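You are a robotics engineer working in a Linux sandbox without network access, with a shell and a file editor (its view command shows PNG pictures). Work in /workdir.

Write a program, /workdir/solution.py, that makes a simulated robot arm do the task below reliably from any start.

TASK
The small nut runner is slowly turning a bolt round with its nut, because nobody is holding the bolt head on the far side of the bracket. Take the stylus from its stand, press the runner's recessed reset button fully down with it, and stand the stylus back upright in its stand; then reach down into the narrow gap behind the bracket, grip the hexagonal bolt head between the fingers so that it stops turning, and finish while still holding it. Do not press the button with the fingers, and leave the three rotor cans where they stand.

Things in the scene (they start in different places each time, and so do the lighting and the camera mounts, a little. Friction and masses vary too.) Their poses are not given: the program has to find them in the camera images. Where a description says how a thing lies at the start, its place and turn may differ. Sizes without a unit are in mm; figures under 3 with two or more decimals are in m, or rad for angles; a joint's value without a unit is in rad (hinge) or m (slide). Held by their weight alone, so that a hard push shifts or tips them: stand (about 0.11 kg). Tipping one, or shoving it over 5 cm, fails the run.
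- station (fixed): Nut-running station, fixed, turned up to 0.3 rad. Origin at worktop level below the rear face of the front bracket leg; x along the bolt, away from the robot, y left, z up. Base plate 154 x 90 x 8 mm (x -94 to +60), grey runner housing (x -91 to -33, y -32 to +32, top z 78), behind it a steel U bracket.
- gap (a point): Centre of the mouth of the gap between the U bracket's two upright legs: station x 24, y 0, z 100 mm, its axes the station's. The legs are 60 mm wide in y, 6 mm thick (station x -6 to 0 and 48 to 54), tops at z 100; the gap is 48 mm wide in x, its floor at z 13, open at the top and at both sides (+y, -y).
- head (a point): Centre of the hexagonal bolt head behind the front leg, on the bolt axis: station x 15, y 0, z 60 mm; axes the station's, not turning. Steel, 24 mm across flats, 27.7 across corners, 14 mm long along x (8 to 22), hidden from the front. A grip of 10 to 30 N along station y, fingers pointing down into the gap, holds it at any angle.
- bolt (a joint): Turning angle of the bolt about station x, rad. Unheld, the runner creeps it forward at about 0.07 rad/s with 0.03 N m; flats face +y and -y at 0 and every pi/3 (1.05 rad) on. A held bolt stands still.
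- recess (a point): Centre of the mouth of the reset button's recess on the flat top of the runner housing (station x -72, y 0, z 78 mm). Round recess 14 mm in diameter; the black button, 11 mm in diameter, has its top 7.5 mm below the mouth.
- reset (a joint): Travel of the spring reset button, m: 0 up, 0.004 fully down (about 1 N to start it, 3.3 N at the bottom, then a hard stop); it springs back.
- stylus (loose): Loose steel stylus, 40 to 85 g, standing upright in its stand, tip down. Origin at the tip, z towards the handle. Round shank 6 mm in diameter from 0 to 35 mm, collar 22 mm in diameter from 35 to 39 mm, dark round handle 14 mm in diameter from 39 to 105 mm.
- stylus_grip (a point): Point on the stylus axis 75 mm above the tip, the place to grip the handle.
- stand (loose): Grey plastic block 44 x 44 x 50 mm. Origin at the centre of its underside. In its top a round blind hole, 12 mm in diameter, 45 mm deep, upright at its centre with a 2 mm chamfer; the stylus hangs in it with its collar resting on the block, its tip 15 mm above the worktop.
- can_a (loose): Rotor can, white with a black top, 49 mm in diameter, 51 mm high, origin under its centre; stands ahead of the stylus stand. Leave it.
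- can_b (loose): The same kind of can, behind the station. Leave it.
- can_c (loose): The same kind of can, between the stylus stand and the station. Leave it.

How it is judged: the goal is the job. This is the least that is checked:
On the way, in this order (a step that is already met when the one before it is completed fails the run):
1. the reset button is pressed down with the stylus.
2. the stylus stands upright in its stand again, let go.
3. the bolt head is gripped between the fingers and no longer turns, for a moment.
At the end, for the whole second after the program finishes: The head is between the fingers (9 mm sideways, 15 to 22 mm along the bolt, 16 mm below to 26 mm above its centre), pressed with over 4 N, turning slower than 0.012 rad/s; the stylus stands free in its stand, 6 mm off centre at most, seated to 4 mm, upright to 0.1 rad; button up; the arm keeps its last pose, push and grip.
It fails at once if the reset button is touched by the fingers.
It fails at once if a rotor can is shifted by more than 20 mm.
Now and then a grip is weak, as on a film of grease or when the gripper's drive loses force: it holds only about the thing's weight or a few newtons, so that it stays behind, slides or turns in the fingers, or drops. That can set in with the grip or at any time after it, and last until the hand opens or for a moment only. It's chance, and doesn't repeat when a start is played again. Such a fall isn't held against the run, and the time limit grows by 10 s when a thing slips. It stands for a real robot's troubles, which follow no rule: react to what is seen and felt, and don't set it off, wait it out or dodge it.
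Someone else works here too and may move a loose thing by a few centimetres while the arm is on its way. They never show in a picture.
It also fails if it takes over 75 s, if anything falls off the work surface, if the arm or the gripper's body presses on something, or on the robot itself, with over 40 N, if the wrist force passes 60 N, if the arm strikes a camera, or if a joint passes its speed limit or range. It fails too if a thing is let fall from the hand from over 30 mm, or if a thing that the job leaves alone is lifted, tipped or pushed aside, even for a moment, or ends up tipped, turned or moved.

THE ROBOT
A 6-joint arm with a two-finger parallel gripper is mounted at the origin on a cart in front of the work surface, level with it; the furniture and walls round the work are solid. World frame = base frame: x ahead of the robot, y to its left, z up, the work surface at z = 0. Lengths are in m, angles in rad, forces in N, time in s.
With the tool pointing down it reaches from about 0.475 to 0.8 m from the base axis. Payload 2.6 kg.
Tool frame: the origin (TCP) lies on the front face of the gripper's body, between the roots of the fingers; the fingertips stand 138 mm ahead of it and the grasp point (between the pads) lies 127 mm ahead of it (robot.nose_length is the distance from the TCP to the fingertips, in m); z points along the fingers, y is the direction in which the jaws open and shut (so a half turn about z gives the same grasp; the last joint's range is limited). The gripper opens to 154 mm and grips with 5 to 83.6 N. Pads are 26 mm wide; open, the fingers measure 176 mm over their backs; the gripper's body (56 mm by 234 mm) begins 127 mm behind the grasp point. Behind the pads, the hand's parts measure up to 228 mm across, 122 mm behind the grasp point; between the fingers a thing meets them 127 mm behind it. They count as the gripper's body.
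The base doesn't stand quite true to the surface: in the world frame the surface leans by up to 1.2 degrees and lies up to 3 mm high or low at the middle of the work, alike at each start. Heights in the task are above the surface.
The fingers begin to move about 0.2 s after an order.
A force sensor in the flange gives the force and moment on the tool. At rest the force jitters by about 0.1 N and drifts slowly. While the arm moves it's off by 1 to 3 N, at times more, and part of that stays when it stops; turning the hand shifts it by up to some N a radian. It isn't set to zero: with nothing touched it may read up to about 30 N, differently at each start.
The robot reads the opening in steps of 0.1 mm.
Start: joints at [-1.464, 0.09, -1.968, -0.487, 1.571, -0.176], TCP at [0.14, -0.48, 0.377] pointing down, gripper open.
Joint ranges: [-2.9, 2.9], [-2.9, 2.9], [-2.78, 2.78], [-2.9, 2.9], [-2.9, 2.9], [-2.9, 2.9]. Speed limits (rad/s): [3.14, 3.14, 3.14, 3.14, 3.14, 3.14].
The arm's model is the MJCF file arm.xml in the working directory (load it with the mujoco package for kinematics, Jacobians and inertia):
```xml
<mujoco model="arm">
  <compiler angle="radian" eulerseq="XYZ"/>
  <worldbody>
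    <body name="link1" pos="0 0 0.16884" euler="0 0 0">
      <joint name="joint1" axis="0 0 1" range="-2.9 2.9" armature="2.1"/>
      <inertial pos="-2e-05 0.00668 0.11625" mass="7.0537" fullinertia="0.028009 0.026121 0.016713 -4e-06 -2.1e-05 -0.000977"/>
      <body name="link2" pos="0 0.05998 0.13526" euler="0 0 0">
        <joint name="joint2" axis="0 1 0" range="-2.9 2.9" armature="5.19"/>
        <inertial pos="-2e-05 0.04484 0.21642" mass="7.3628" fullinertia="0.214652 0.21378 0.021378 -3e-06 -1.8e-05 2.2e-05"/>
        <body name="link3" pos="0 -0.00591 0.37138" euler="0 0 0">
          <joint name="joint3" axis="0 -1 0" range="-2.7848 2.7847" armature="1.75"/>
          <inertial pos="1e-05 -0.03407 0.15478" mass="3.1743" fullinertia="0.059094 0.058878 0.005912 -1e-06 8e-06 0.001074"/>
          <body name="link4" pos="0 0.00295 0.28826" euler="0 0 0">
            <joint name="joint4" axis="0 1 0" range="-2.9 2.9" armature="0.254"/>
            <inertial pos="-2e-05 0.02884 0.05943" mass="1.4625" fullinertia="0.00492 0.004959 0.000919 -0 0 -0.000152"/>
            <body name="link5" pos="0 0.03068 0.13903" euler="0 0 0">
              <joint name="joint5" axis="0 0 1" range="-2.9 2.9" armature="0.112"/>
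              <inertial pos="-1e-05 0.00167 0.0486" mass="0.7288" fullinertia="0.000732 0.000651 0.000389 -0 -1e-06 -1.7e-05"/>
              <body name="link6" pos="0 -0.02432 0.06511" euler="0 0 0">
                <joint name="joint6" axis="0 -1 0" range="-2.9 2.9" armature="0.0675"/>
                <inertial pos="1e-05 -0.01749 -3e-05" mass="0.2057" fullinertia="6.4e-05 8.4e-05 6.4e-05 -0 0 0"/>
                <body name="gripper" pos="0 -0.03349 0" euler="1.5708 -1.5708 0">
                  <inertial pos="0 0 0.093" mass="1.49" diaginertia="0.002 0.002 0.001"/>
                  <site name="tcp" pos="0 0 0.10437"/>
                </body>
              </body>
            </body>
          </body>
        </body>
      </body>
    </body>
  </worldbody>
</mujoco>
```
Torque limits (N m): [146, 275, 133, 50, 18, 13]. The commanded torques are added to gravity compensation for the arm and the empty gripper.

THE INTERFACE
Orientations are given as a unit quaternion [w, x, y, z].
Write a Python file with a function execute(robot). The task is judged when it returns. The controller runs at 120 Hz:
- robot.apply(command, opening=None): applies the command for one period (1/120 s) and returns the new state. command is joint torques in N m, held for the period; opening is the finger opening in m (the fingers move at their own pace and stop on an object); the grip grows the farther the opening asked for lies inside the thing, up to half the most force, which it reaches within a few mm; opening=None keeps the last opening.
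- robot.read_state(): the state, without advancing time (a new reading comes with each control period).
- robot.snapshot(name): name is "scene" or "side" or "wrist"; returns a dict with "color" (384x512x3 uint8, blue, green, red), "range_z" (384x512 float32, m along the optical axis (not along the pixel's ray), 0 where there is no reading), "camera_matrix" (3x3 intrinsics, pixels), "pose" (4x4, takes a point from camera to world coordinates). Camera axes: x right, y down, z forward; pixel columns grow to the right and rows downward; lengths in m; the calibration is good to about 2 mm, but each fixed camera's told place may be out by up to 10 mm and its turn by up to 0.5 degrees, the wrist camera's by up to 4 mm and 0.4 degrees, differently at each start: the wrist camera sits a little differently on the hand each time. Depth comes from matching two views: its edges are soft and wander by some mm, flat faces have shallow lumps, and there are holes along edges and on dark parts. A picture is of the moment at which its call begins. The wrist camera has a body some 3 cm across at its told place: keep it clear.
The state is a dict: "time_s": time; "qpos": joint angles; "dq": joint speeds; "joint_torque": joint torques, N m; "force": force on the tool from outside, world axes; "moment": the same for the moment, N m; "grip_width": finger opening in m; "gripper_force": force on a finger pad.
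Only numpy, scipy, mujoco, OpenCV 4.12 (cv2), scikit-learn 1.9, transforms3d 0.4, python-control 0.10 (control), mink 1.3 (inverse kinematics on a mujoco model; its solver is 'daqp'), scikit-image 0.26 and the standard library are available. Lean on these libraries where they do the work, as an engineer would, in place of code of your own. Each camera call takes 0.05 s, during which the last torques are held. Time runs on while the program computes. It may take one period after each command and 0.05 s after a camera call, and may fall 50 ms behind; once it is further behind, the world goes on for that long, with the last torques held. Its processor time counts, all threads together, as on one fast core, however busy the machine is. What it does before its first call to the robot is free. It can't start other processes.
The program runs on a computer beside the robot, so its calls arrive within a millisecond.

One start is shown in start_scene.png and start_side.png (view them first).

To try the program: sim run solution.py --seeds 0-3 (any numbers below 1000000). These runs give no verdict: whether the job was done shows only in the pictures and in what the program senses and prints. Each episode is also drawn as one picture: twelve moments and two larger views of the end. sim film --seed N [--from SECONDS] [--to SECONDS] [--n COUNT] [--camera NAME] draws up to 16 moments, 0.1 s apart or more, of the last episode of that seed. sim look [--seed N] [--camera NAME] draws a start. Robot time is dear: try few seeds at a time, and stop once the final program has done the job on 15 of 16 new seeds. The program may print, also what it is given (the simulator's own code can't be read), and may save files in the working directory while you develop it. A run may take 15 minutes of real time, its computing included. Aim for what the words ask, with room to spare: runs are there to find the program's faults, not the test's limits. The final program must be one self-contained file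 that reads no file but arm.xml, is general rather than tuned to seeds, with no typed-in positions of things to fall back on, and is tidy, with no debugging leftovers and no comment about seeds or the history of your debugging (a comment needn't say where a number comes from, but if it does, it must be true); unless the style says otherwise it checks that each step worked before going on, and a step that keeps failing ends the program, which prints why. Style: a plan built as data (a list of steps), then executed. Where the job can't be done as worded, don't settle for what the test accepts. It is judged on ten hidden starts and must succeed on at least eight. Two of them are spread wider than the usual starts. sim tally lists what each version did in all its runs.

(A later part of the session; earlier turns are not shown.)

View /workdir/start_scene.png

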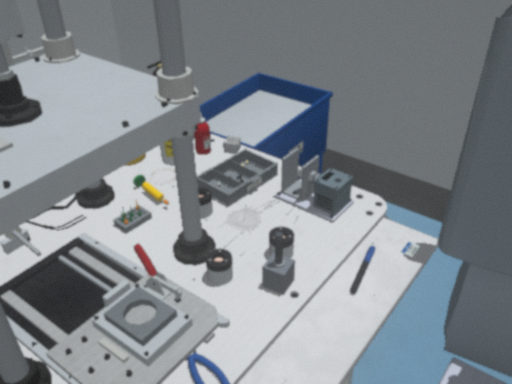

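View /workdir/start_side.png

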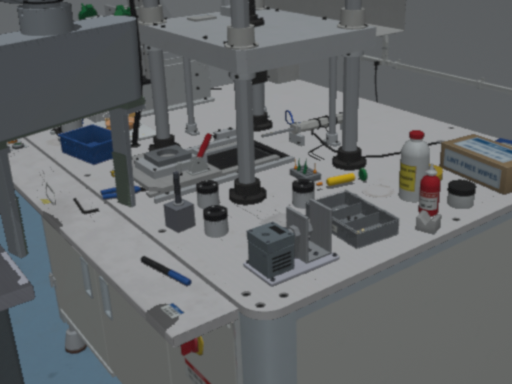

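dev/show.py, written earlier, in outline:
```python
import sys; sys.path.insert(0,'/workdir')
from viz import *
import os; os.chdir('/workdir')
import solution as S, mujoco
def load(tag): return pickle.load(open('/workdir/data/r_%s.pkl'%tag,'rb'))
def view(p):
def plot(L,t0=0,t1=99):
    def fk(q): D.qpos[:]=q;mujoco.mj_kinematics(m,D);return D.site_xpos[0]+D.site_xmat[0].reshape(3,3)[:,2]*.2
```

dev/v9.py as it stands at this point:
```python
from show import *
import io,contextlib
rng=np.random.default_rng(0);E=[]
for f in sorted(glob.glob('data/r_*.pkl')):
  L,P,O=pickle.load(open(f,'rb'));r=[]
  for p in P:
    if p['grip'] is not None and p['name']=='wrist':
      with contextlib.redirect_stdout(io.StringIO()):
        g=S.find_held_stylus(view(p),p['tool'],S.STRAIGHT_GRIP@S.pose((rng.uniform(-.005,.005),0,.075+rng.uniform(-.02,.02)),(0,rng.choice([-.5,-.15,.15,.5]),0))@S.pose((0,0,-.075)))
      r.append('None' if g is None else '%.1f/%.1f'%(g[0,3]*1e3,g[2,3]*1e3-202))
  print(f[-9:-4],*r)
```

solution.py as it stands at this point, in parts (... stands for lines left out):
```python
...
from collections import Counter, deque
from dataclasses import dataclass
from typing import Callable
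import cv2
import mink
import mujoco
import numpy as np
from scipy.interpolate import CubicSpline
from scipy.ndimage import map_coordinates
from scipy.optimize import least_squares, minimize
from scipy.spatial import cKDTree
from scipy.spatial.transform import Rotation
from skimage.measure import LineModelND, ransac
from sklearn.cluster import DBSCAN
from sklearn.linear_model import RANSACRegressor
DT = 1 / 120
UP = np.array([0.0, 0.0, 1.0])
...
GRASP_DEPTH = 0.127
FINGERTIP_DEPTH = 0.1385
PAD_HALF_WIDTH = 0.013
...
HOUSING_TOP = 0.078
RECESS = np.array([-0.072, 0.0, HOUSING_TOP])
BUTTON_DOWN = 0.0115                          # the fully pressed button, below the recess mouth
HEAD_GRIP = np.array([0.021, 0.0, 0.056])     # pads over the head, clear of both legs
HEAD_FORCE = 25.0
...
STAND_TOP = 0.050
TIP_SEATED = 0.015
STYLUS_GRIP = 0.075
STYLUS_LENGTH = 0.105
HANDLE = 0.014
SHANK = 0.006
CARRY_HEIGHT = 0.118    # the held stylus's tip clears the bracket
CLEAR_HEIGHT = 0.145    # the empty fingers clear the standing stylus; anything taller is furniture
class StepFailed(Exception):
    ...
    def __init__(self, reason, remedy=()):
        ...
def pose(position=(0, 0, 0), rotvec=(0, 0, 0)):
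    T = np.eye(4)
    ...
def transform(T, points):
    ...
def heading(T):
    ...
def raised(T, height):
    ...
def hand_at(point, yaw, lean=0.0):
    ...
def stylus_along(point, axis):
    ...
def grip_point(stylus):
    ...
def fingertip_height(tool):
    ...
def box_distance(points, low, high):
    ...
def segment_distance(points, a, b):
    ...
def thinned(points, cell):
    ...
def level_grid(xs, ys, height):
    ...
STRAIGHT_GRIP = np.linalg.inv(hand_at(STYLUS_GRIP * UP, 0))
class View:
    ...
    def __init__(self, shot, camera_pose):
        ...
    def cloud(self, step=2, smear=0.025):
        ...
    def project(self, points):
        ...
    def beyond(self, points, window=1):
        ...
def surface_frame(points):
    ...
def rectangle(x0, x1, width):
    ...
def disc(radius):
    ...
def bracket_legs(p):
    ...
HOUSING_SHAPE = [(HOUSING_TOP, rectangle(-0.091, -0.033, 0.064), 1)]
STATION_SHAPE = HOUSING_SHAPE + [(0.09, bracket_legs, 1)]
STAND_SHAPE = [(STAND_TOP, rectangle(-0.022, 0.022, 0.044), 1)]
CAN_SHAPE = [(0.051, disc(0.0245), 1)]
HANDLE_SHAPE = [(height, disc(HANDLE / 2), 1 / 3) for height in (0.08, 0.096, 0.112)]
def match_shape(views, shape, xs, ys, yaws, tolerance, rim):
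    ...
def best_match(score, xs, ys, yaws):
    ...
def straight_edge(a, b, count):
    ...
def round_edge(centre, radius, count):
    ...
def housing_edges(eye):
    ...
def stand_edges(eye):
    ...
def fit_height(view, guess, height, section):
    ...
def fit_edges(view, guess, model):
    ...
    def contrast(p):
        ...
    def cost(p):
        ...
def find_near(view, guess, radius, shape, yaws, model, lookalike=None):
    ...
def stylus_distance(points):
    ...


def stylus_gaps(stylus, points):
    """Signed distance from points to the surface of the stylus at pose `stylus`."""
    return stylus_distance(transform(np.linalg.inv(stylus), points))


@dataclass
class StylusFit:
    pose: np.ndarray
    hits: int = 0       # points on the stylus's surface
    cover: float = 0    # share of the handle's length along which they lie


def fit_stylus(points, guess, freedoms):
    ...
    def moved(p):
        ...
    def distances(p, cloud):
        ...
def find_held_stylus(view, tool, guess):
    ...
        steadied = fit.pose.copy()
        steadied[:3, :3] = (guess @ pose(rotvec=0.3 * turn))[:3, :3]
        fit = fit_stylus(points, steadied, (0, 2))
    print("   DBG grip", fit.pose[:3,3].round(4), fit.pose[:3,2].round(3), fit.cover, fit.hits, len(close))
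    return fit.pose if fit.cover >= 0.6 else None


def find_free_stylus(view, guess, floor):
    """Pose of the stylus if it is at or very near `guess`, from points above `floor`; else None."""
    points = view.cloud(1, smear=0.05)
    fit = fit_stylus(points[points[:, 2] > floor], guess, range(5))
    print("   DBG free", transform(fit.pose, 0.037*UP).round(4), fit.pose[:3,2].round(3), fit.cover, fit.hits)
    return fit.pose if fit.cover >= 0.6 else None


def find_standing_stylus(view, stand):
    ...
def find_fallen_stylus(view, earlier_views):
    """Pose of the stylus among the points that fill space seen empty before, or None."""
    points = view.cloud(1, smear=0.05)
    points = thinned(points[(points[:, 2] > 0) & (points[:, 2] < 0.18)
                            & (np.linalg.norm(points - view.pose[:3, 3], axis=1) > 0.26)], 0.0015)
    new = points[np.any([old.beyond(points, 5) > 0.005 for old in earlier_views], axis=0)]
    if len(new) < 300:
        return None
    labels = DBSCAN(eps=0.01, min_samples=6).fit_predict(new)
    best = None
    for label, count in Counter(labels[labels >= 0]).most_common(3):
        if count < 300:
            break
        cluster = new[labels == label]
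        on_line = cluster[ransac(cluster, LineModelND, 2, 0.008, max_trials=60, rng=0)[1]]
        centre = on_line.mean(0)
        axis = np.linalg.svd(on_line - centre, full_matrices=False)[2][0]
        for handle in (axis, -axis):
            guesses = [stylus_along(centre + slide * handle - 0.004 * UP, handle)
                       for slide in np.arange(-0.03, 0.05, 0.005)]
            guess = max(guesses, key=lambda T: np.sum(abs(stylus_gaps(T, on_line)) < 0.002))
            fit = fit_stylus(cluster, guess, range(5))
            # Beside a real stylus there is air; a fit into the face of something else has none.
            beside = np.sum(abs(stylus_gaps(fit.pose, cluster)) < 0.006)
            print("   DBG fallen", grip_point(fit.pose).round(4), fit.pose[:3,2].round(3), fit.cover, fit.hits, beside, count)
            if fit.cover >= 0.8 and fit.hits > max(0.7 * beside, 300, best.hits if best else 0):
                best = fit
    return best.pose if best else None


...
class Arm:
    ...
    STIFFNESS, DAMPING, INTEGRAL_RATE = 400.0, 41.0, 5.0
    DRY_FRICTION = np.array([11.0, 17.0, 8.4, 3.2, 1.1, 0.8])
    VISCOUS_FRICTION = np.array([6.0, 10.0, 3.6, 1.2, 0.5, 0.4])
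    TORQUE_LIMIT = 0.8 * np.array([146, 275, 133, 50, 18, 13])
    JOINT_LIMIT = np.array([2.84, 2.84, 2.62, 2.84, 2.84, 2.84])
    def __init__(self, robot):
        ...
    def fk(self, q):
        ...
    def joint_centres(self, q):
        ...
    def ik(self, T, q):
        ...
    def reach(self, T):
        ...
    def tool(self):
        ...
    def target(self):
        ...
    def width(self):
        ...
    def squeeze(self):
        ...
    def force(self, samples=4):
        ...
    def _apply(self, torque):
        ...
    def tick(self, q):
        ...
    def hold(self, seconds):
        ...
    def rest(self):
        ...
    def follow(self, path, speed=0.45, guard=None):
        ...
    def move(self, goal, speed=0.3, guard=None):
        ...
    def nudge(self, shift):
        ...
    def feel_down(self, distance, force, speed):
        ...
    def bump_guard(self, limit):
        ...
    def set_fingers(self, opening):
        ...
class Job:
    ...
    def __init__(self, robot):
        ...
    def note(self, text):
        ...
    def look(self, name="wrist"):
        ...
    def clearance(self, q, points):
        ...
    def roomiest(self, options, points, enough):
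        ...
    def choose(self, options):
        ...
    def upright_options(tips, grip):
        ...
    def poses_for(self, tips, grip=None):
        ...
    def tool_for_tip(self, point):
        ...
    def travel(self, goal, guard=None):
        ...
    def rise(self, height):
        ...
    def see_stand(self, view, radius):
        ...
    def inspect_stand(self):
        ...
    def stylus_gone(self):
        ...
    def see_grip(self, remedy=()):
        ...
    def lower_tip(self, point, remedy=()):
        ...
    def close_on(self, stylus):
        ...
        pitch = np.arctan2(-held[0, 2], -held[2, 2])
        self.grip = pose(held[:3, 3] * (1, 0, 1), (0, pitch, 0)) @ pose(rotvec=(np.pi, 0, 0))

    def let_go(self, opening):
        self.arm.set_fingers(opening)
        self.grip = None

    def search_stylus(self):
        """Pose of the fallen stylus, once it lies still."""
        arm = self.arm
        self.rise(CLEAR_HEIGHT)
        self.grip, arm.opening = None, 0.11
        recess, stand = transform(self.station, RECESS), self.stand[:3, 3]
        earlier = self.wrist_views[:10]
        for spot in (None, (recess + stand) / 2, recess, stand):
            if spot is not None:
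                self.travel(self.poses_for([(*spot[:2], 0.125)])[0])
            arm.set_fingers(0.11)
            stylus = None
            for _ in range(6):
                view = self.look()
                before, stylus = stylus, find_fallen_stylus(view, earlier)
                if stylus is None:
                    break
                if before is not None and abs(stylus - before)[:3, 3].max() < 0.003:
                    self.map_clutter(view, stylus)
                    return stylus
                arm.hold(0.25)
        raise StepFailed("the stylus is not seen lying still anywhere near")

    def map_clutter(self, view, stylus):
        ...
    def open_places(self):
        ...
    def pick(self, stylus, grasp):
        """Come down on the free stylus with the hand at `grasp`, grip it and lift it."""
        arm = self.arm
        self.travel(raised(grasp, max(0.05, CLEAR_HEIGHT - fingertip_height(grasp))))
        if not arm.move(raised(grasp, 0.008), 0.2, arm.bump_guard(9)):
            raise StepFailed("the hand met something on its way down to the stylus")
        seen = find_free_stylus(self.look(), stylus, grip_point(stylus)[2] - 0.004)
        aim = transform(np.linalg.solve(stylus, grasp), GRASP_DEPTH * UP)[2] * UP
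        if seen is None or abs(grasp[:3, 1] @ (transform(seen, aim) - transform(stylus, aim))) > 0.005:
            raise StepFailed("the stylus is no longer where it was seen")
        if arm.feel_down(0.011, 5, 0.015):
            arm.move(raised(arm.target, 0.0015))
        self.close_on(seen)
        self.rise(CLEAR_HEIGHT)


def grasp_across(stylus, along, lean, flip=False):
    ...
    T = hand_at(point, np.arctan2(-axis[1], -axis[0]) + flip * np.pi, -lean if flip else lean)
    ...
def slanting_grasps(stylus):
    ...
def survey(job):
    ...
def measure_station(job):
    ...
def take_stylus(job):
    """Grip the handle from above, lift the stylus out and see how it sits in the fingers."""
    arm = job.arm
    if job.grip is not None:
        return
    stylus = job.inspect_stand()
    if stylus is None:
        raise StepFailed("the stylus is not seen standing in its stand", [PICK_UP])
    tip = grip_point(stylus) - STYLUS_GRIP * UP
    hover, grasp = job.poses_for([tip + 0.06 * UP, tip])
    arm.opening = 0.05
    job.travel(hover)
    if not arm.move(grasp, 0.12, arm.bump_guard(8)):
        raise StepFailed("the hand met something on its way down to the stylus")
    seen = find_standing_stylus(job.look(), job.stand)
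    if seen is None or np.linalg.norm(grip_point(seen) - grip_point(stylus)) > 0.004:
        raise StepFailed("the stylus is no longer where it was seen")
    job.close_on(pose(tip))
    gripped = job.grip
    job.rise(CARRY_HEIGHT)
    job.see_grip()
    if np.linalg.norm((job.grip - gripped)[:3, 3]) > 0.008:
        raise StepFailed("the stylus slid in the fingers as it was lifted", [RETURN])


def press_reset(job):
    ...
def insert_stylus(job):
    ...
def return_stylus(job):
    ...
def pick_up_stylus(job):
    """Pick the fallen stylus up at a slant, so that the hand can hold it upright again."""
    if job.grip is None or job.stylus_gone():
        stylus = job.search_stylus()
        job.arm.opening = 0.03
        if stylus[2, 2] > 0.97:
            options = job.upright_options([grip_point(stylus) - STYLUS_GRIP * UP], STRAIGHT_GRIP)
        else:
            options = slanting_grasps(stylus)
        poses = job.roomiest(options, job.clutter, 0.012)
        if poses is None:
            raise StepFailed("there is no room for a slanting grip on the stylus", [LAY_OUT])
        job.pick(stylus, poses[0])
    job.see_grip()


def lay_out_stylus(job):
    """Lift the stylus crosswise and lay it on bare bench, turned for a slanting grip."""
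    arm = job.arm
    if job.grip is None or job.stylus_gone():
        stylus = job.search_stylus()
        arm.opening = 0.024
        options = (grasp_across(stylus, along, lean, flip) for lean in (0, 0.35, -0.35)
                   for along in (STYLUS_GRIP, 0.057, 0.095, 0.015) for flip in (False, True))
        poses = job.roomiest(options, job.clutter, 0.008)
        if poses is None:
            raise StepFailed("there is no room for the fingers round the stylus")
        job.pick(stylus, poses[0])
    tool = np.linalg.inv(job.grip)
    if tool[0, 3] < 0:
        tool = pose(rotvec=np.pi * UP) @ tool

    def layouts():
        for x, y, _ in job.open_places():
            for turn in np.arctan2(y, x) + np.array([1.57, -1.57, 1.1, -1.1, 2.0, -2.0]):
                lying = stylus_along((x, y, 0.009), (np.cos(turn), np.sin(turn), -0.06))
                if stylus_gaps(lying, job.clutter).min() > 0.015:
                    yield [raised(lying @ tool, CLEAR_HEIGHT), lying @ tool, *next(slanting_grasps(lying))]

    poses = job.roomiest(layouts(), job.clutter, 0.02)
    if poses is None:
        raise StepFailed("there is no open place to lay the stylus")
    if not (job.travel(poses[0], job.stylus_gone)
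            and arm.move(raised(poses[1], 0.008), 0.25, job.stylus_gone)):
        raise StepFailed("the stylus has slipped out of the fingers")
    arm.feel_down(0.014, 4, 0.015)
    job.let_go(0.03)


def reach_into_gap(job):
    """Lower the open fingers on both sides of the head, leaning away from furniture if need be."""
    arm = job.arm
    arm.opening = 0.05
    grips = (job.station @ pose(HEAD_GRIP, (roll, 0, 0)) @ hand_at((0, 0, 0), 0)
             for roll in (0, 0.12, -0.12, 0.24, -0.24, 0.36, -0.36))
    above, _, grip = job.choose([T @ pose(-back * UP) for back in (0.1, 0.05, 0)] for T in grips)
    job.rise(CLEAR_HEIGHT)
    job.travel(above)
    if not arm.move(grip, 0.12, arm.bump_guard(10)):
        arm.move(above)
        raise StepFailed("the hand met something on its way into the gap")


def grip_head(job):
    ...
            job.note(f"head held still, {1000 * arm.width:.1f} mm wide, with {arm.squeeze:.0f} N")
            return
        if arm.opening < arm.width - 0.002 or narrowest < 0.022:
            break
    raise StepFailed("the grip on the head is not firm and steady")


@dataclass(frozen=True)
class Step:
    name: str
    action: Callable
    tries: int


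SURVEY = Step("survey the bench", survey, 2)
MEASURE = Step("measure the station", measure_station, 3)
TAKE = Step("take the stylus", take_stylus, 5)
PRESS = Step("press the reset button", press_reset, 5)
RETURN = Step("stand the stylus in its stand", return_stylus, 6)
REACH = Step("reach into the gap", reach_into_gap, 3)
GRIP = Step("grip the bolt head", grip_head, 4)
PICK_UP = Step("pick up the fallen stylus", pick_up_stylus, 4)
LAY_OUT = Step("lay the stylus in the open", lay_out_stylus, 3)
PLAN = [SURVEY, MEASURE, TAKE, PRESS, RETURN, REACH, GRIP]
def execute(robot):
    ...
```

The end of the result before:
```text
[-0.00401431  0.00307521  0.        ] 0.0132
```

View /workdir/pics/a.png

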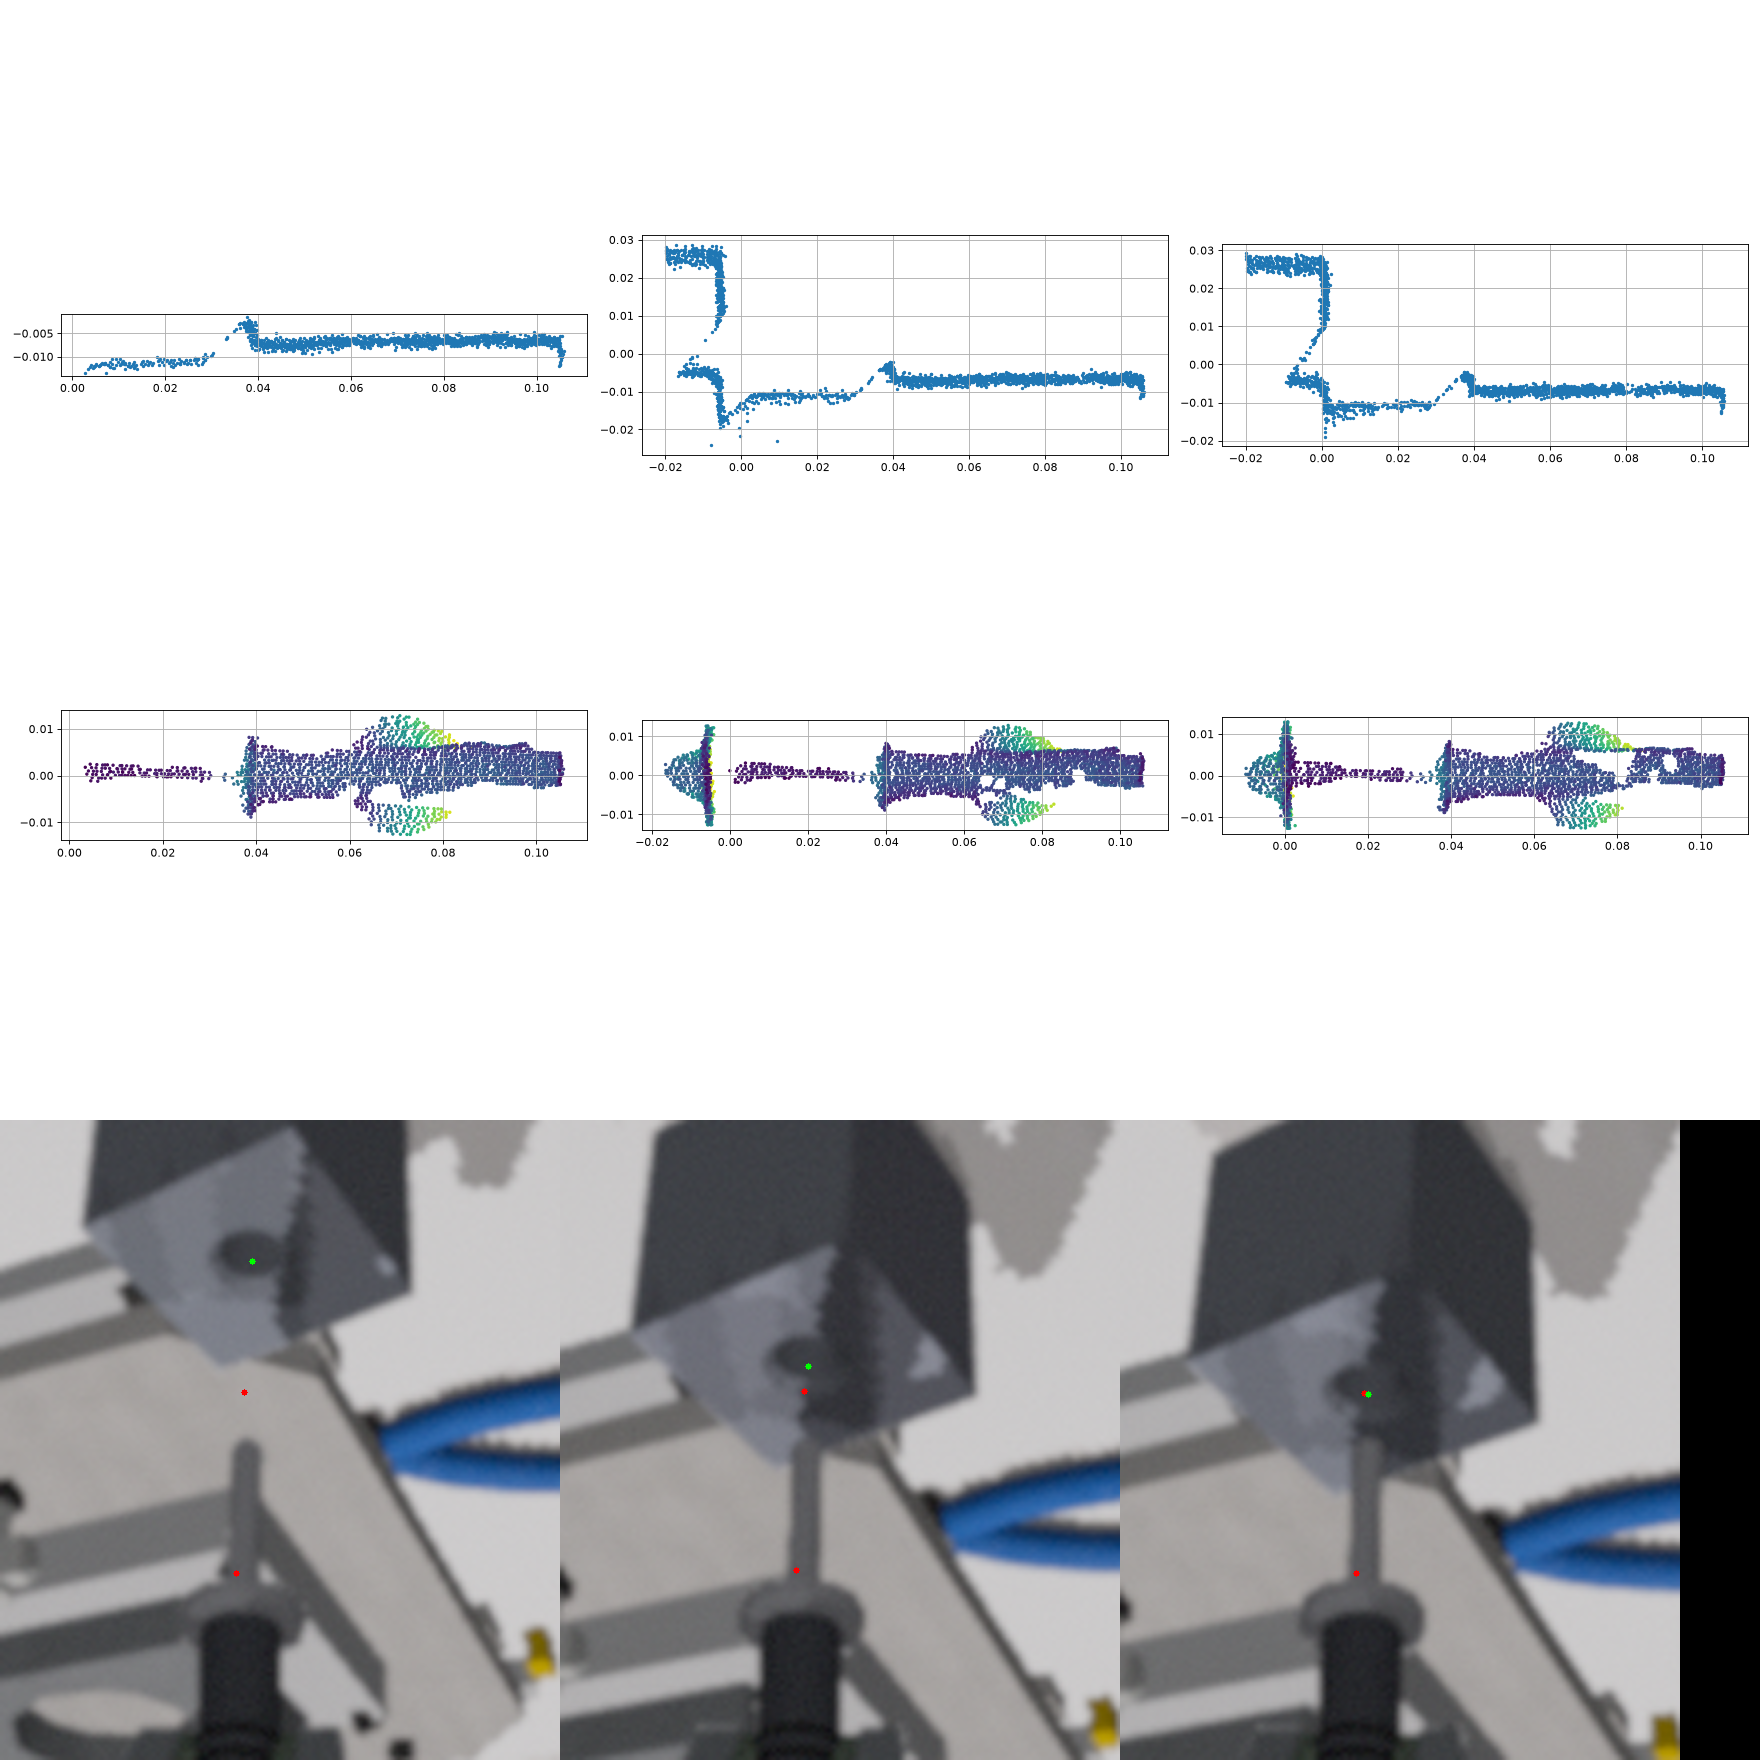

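```bash
cd /workdir; cat > dev/edit7.py <<'E'
s=open('solution.py').read()
def between(a,b,new):
    global s
    i=s.index(a);j=s.index(b,i) if b else len(s);s=s[:i]+new+s[j:]
def rep(a,b):
    global s
    assert a in s,a
    s=s.replace(a,b)
between("@dataclass\nclass StylusFit","def find_free_stylus",'''def stylus_misfit(points, eye):
    """How far points seen from `eye` are from the side of the stylus that faces it (own frame)."""
    towards = (eye - points) / np.linalg.norm(eye - points, axis=-1, keepdims=True)
    gap, gap_in_front = stylus_distance(points), stylus_distance(points + 0.004 * towards)
    return np.hypot(gap, np.minimum(gap_in_front, 0))


def misfit_at(stylus, points, eye):
    inverse = np.linalg.inv(stylus)
    return stylus_misfit(transform(inverse, points), transform(inverse, eye))


@dataclass
class StylusFit:
    pose: np.ndarray
    hits: int = 0       # points on the stylus's surface
    cover: float = 0    # share of the handle's length along which they lie


def fit_stylus(points, eye, guess, freedoms):
    """Fit the stylus to points seen from `eye`.

    `freedoms` picks the ways it may move from its own (x, y, z, about x, about y).
    """
    def moved(p):
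        six = np.zeros(6)
        six[list(freedoms)] = p
        return guess @ pose(six[:3] + STYLUS_GRIP * UP, 20 * six[3:]) @ pose(-STYLUS_GRIP * UP)

    def residuals(p, near):
        return misfit_at(moved(p), near, eye) * np.sign(stylus_gaps(moved(p), near))

    points = points[np.linalg.norm(points - grip_point(guess), axis=1) < 0.09]
    p = np.zeros(len(freedoms))
    for reach, scale in ((0.012, 0.002), (0.003, 0.0007)):
        local = transform(np.linalg.inv(moved(p)), points)
        near = points[(stylus_distance(local) < reach) & (local[:, 2] > 0.032)]     # not the shank
        if len(near) < 25:
            return StylusFit(guess)
        p = least_squares(residuals, p, args=(near[::1 + len(near) // 400],), loss="cauchy",
                          f_scale=scale, x_scale=0.001, max_nfev=20).x
    on = points[misfit_at(moved(p), points, eye) < 0.0015]
    along = transform(np.linalg.inv(moved(p)), on)[:, 2]
    counts = np.histogram(along, np.linspace(0.036, STYLUS_LENGTH + 0.002, 11))[0]
    return StylusFit(moved(p), len(on), np.mean(counts > 1))


def guess_held_stylus(points, eye):
    """The best of a grid of pitches and slides of the stylus between the pads (tool frame)."""
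    sample = points[::1 + len(points) // 80]
    slides = np.stack(np.meshgrid(np.arange(-0.018, 0.019, 0.003), 0,
                                  np.arange(0.04, 0.116, 0.005)), -1).reshape(-1, 1, 3)
    options = []
    for pitch in np.linspace(-1.6, 1.6, 27):
        centre = pose(GRASP_DEPTH * UP, (np.pi, 0, 0)) @ pose(rotvec=(0, pitch, 0))
        inverse = np.linalg.inv(centre)
        misfit = stylus_misfit(transform(inverse, sample) + slides, transform(inverse, eye) + slides)
        misfit = np.minimum(misfit, 0.004).mean(1)
        options.append((misfit.min(), centre @ pose(-slides[misfit.argmin(), 0])))
    return min(options, key=lambda option: option[0])[1]


def find_held_stylus(view, tool, guess):
    """Pose of the stylus in the tool frame, or None. The pads leave it free in their plane only."""
    eye = np.linalg.solve(tool, view.pose)[:3, 3]
    points = transform(np.linalg.inv(tool), view.cloud(1, smear=0.05))
    points = points[abs(points[:, 1]) < 0.004]
    fit = fit_stylus(points, eye, guess, (0, 2, 4))
    close = points[np.linalg.norm(points - GRASP_DEPTH * UP, axis=1) < 0.039]
    if len(close) > 25 and (fit.cover < 0.7 or np.mean(misfit_at(fit.pose, close, eye) < 0.002) < 0.88):
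        afresh = fit_stylus(points, eye, guess_held_stylus(close, eye), (0, 2, 4))
        fit = max(fit, afresh, key=lambda option: option.hits)
    turn = Rotation.from_matrix(guess[:3, :3].T @ fit.pose[:3, :3]).as_rotvec()
    if np.linalg.norm(turn) < 0.05:     # within the noise of one picture: average over several
        steadied = fit.pose.copy()
        steadied[:3, :3] = (guess @ pose(rotvec=0.3 * turn))[:3, :3]
        fit = fit_stylus(points, eye, steadied, (0, 2))
    print("   DBG grip", fit.pose[:3,3].round(4), fit.pose[:3,2].round(3), fit.cover, fit.hits, len(close))
    return fit.pose if fit.cover >= 0.6 else None


''')
rep("fit_stylus(points[points[:, 2] > floor], guess","fit_stylus(points[points[:, 2] > floor], view.pose[:3, 3], guess")
rep('''    points = view.cloud(1, smear=0.05)
    points = thinned(points[(points[:, 2] > 0) & (points[:, 2] < 0.18)
                            & (np.linalg.norm(points - view.pose[:3, 3], axis=1) > 0.26)], 0.0015)''','''    points, eye = view.cloud(1, smear=0.05), view.pose[:3, 3]
    past_fingers = np.linalg.norm(points - eye, axis=1) > 0.26
    points = thinned(points[past_fingers & (points[:, 2] > 0) & (points[:, 2] < 0.18)], 0.0015)''')
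rep("np.sum(abs(stylus_gaps(T, on_line)) < 0.002))","np.sum(misfit_at(T, on_line, eye) < 0.002))")
rep("fit_stylus(cluster, guess","fit_stylus(cluster, eye, guess")
rep('''        for handle in (axis, -axis):
            guesses = [stylus_along(centre + slide * handle - 0.004 * UP, handle)
''','''        centre += 0.005 * (centre - eye) / np.linalg.norm(centre - eye)     # from skin to axis
        for handle in (axis, -axis):
            guesses = [stylus_along(centre + slide * handle, handle)
''')
between("    if not (job.travel(poses[0], job.stylus_gone)","def reach_into_gap",'''    if not job.travel(poses[0], job.stylus_gone):
        raise StepFailed("the stylus has slipped out of the fingers")
    # The fingers stay off the bench: opening them while they press on it would jam them.
    if arm.move(raised(poses[1], 0.03), 0.3, arm.bump_guard(8)):
        arm.move(raised(poses[1], 0.005), 0.05, arm.bump_guard(5))
    job.let_go(0.03)


''')
rep("arm.move(raised(arm.target, 0.0015))","arm.move(raised(arm.target, 0.002))")
open('solution.py','w').write(s)
E
python dev/edit7.py; cd dev; cat > v14.py <<'E'
from show import *
import io,contextlib,time
rng=np.random.default_rng(0);E=[];T=[]
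for f in sorted(glob.glob('data/r_*.pkl')):
  L,P,O=pickle.load(open(f,'rb'));r=[];r2=[]
  for p in P:
    if p['grip'] is not None and p['name']=='wrist' and p['state']['grip_width']>.012 and p['state']['grip_width']<.015:
      with contextlib.redirect_stdout(io.StringIO()):
        t=time.time();g0=S.find_held_stylus(view(p),p['tool'],p['grip']);T.append(time.time()-t)
        g=S.find_held_stylus(view(p),p['tool'],p['grip']@S.pose((rng.uniform(-.015,.015),0,.075+rng.uniform(-.025,.025)),(0,rng.choice([-.5,-.15,.15,.5]),0))@S.pose((0,0,-.075)))
      r.append('None' if g is None or g0 is None else '%.1f/%.1f'%(1e3*np.linalg.norm((g0-p['grip'])[:3,3]),1e3*np.linalg.norm((g-g0)[:3,3])))
  print(f[-9:-4],*r)
print(np.percentile(T,[50,90,100]))
for tag in ('46e76','42287','7aeed','05c96'):
  L,P,O=load(tag);W=[p for p in P if p['name']=='wrist'];old=[view(p) for p in W[3:11]]
  for p in W:
    if p['where'][0]=='search_stylus':
      with contextlib.redirect_stdout(io.StringIO()): t=time.time();g=S.find_fallen_stylus(view(p),old)
      print(tag,None if g is None else (S.grip_point(g).round(4),g[:3,2].round(2)),round(time.time()-t,2))
E
python v14.py
```

```text
05c96 0.7/0.1 0.1/0.2 0.3/0.0 0.2/0.0 0.6/0.6 0.3/0.3 0.4/0.1 0.3/0.0 0.4/1.6
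108e3 0.1/0.1 0.0/1.4 0.1/0.6 0.6/0.8 0.3/0.2 0.0/0.2 0.3/0.2 2.5/0.2
13a65 0.6/0.2 0.3/0.0 0.3/0.2 0.3/0.4 0.1/0.4 0.2/0.3 0.2/0.3
3022a 0.2/0.1 0.2/0.2 0.1/0.0 0.3/0.3 0.3/0.3 0.1/0.5 0.1/0.6 2.5/0.3
33351 0.3/0.4 0.3/0.6 0.1/0.3 0.2/0.3 0.5/0.8 0.2/0.2 0.2/0.3
3426b 0.8/0.9 0.2/0.0 0.2/0.1 0.1/0.0 0.2/0.3 0.2/0.5 0.3/0.1 1.0/0.9 0.5/0.3 0.1/0.0
42287 0.6/0.0 0.4/17.0 0.1/0.3 0.2/26.4 0.1/0.2 0.8/0.7
46e76 0.3/0.6 0.5/0.6 0.4/0.6 0.2/0.1 18.5/1.3 13.7/1.1 13.6/0.5 14.3/0.5 13.5/0.1 14.0/0.1 14.1/0.2 14.1/0.3 13.3/0.1 14.2/0.4 13.4/0.1 13.4/0.0 13.2/0.2 13.4/0.1 13.4/3.2 14.0/0.4 13.8/0.3
4f16e 0.1/0.5 0.2/0.3 0.3/0.5 0.1/0.4 0.2/0.2 0.6/0.6 0.2/0.7
5e444 0.6/0.5 0.4/0.0 0.2/0.4 0.3/0.3 0.2/0.1 0.2/0.6 0.2/0.0 0.3/0.6
5ee95 0.5/0.6 0.8/0.8 0.4/0.6 0.3/0.2 0.3/0.1 0.1/0.7 0.5/0.6
627b4 0.7/0.3 0.2/0.4 0.6/0.7 3.5/0.2 0.3/0.3 0.1/0.1 0.2/0.7
659d1 0.4/0.2 0.3/0.1 0.1/0.3 0.3/0.1 0.1/0.0 0.4/0.4 0.2/0.2
6f84a 0.9/1.2 0.2/0.7 0.4/0.6 0.2/1.4 0.2/0.0 0.0/0.1 0.2/0.5
6ff16 0.1/0.7 0.1/0.6 0.5/0.7 0.3/0.3 0.2/0.0 0.3/0.5 0.3/0.7
7aeed 1.1/0.2 0.0/0.5 0.1/0.0 0.2/0.0
840f2 0.9/0.0 0.3/0.2 0.2/0.1 0.1/0.5 4.4/0.1 0.2/0.3 0.4/0.4 0.5/0.8
8d6aa 0.2/0.3 0.3/0.4 0.9/1.5 0.1/0.1 0.7/0.6 0.2/0.1 0.5/1.0 0.5/0.6 0.1/2.4
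8fce3 0.2/0.6 0.4/0.8 0.1/0.4 0.4/0.6 0.1/0.0 0.2/0.3 0.2/0.2
9121d 0.7/0.3 0.3/0.1 0.1/0.2 0.1/0.1 0.1/0.0 0.1/0.4 0.3/0.3
c1b71 0.3/0.1 0.1/0.7 0.3/0.3 0.5/0.5 0.4/0.0 0.2/0.1 0.1/0.3
df530 0.3/1.0 1.0/1.4 0.0/0.6 0.3/0.6 0.1/0.2 0.1/0.2 0.3/0.7
e05f6 0.5/0.4 0.2/0.3 0.1/0.4 0.2/0.1 0.2/0.2 0.2/0.6 0.3/0.6
eb24d 0.1/0.3 0.3/0.2 0.5/0.6 0.3/0.7
f2906 0.5/0.7 0.1/0.2 0.1/0.2 0.1/0.5 0.3/0.6 0.2/0.4 0.2/0.0
fd7ad 0.2/0.0 0.2/0.3 0.0/0.2 0.1/0.2
[0.05276418 0.09955359 0.38888526]
46e76 (array([ 0.4741, -0.1078,  0.0414]), array([ 0.02, -0.84,  0.54])) 0.25
46e76 (array([ 0.4742, -0.1079,  0.0414]), array([ 0.03, -0.84,  0.55])) 0.26
42287 (array([ 0.5017, -0.2461,  0.0073]), array([ 0.21, -0.98, -0.05])) 0.41
42287 (array([ 0.5011, -0.2432,  0.0073]), array([ 0.2 , -0.98, -0.06])) 0.38
42287 (array([ 0.5016, -0.2461,  0.0069]), array([ 0.21, -0.98, -0.06])) 0.44
42287 (array([ 0.5015, -0.2461,  0.0071]), array([ 0.19, -0.98, -0.06])) 0.37
42287 (array([ 0.5014, -0.2454,  0.0078]), array([ 0.18, -0.98, -0.07])) 0.37
42287 (array([ 0.501, -0.245,  0.008]), array([ 0.15, -0.99, -0.06])) 0.36
42287 (array([ 0.6159, -0.4197,  0.0078]), array([-0.57, -0.82, -0.05])) 0.21
42287 (array([ 0.6161, -0.4197,  0.0077]), array([-0.57, -0.82, -0.06])) 0.21
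7aeed (array([ 0.4621, -0.1156,  0.0078]), array([-1.  ,  0.05, -0.06])) 0.23
7aeed (array([ 0.4619, -0.1155,  0.0078]), array([-1.  ,  0.04, -0.06])) 0.23
7aeed (array([ 0.4622, -0.1157,  0.0077]), array([-1.  ,  0.04, -0.06])) 0.25
7aeed (array([ 0.4623, -0.1154,  0.0077]), array([-1.  ,  0.05, -0.06])) 0.22
05c96 (array([ 0.3481, -0.3542, -0.0014]), array([-0.98, -0.17, -0.06])) 0.25
05c96 (array([ 0.3478, -0.3544, -0.0011]), array([-0.98, -0.18, -0.06])) 0.18
```

```bash
cd /workdir; cat > dev/edit8.py <<'E'
s=open('solution.py').read()
def between(a,b,new):
    global s
    i=s.index(a);j=s.index(b,i) if b else len(s);s=s[:i]+new+s[j:]
def rep(a,b):
    global s
    assert a in s,a
    s=s.replace(a,b)
rep("abs(stylus - before)[:3, 3].max() < 0.003","abs(stylus - before)[:3, 3].max() < 0.004")
between("    arm.opening = 0.05\n    job.travel(hover)","    job.close_on(pose(tip))",'''
    def confirm_place():
        seen = find_standing_stylus(job.look(), job.stand)
        if seen is None or np.linalg.norm(grip_point(seen) - grip_point(stylus)) > 0.004:
            raise StepFailed("the stylus is no longer where it was seen")

    arm.opening = 0.05
    job.travel(hover)
    confirm_place()
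    if not arm.move(grasp, 0.1, arm.bump_guard(8)):
        raise StepFailed("the hand met something on its way down to the stylus")
    confirm_place()
''')
rep("[tip + 0.06 * UP, tip]","[tip + 0.052 * UP, tip]")
open('solution.py','w').write(s)
E
python dev/edit8.py; cd dev; cat > v15.py <<'E'
from show import *
import io,contextlib
bm=S.best_match;out=[]
def b2(score,xs,ys,yaws):
    T,q=bm(score,xs,ys,yaws);s=score.copy();s[:,np.hypot(*np.meshgrid(xs-T[0,3],ys-T[1,3]))>-1]=score[:,np.hypot(*np.meshgrid(xs-T[0,3],ys-T[1,3]))>-1];s[:,np.hypot(*np.meshgrid(xs-T[0,3],ys-T[1,3]))<.035]=-1;T2,q2=bm(s,xs,ys,yaws)
    out.append('%s %.2f | %s %.2f'%(T[:2,3].round(3),q,T2[:2,3].round(2),q2));return T,q
S.best_match=b2
for f in sorted(glob.glob('data/r_*.pkl')):
    L,P,O=pickle.load(open(f,'rb'));out.clear()
    class R:
        def read_state(s): return P[0]['state']
        def apply(s,*a): return P[0]['state']
        def snapshot(s,n): return [p for p in P if p['name']==n][0]['shot']
    with contextlib.redirect_stdout(io.StringIO()): S.survey(S.Job(R()))
    print(f[-9:-4],'  ||  '.join(out))
E
python v15.py
```

```text
05c96 [ 0.544 -0.352] 0.47 | [ 0.54 -0.32] 0.32  ||  [ 0.508 -0.176] 0.44 | [ 0.44 -0.14] 0.33
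108e3 [ 0.556 -0.264] 0.76 | [ 0.55 -0.23] 0.35  ||  [ 0.444 -0.136] 0.60 | [ 0.51 -0.07] 0.34
13a65 [ 0.564 -0.384] 0.59 | [ 0.56 -0.42] 0.32  ||  [ 0.468 -0.156] 0.53 | [ 0.6  -0.05] 0.36
3022a [ 0.528 -0.412] 0.59 | [ 0.52 -0.45] 0.30  ||  [ 0.472 -0.06 ] 0.66 | [ 0.46 -0.17] 0.34
33351 [ 0.548 -0.392] 0.59 | [ 0.54 -0.43] 0.32  ||  [ 0.512 -0.072] 0.55 | [ 0.46 -0.13] 0.35
3426b [ 0.568 -0.324] 0.66 | [ 0.56 -0.29] 0.35  ||  [ 0.508 -0.156] 0.57 | [ 0.47 -0.08] 0.39
42287 [ 0.576 -0.304] 0.67 | [ 0.58 -0.34] 0.36  ||  [ 0.488 -0.048] 0.60 | [ 0.6  -0.04] 0.29
46e76 [ 0.56  -0.372] 0.60 | [ 0.56 -0.34] 0.30  ||  [ 0.468 -0.016] 0.49 | [ 0.62 -0.36] 0.26
4f16e [ 0.588 -0.256] 0.71 | [ 0.59 -0.29] 0.36  ||  [ 0.552 -0.1  ] 0.56 | [ 0.44 -0.09] 0.30
5e444 [ 0.52  -0.248] 0.70 | [ 0.52 -0.21] 0.38  ||  [ 0.444 -0.06 ] 0.63 | [ 0.57 -0.04] 0.36
5ee95 [ 0.568 -0.3  ] 0.72 | [ 0.57 -0.34] 0.39  ||  [ 0.468 -0.144] 0.60 | [0.53 0.08] 0.25
627b4 [ 0.564 -0.28 ] 0.78 | [ 0.56 -0.32] 0.38  ||  [ 0.472 -0.04 ] 0.61 | [ 0.49 -0.13] 0.37
659d1 [ 0.548 -0.3  ] 0.75 | [ 0.54 -0.26] 0.41  ||  [ 0.5   -0.084] 0.58 | [ 0.44 -0.15] 0.41
6f84a [ 0.536 -0.256] 0.75 | [ 0.53 -0.22] 0.36  ||  [ 0.504 -0.076] 0.53 | [ 0.59 -0.05] 0.39
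6ff16 [ 0.544 -0.4  ] 0.56 | [ 0.54 -0.44] 0.29  ||  [ 0.476 -0.124] 0.56 | [ 0.44 -0.23] 0.36
7aeed [ 0.576 -0.32 ] 0.67 | [ 0.57 -0.36] 0.31  ||  [ 0.5  -0.06] 0.60 | [ 0.62 -0.32] 0.31
840f2 [ 0.564 -0.224] 0.73 | [ 0.56 -0.26] 0.37  ||  [ 0.524 -0.116] 0.54 | [ 0.59 -0.04] 0.25
8d6aa [ 0.576 -0.348] 0.60 | [ 0.57 -0.31] 0.35  ||  [ 0.476 -0.08 ] 0.52 | [ 0.45 -0.18] 0.30
8fce3 [ 0.54 -0.32] 0.66 | [ 0.54 -0.28] 0.33  ||  [ 0.492 -0.132] 0.58 | [ 0.57 -0.04] 0.31
9121d [ 0.536 -0.368] 0.61 | [ 0.53 -0.33] 0.33  ||  [ 0.444 -0.068] 0.62 | [ 0.48 -0.14] 0.34
c1b71 [ 0.596 -0.244] 0.64 | [ 0.59 -0.21] 0.39  ||  [ 0.54  -0.124] 0.41 | [ 0.44 -0.16] 0.38
df530 [ 0.58 -0.3 ] 0.66 | [ 0.57 -0.26] 0.35  ||  [ 0.492 -0.088] 0.53 | [ 0.58 -0.05] 0.39
e05f6 [ 0.576 -0.22 ] 0.64 | [ 0.56 -0.25] 0.35  ||  [ 0.54  -0.112] 0.54 | [ 0.58 -0.04] 0.30
eb24d [ 0.572 -0.216] 0.66 | [ 0.57 -0.18] 0.30  ||  [ 0.504 -0.096] 0.59 | [ 0.43 -0.16] 0.31
f2906 [ 0.58 -0.26] 0.59 | [ 0.57 -0.3 ] 0.31  ||  [ 0.54  -0.124] 0.57 | [ 0.45 -0.12] 0.35
fd7ad [ 0.54 -0.28] 0.74 | [ 0.53 -0.24] 0.38  ||  [ 0.436 -0.112] 0.59 | [ 0.58 -0.29] 0.27
```

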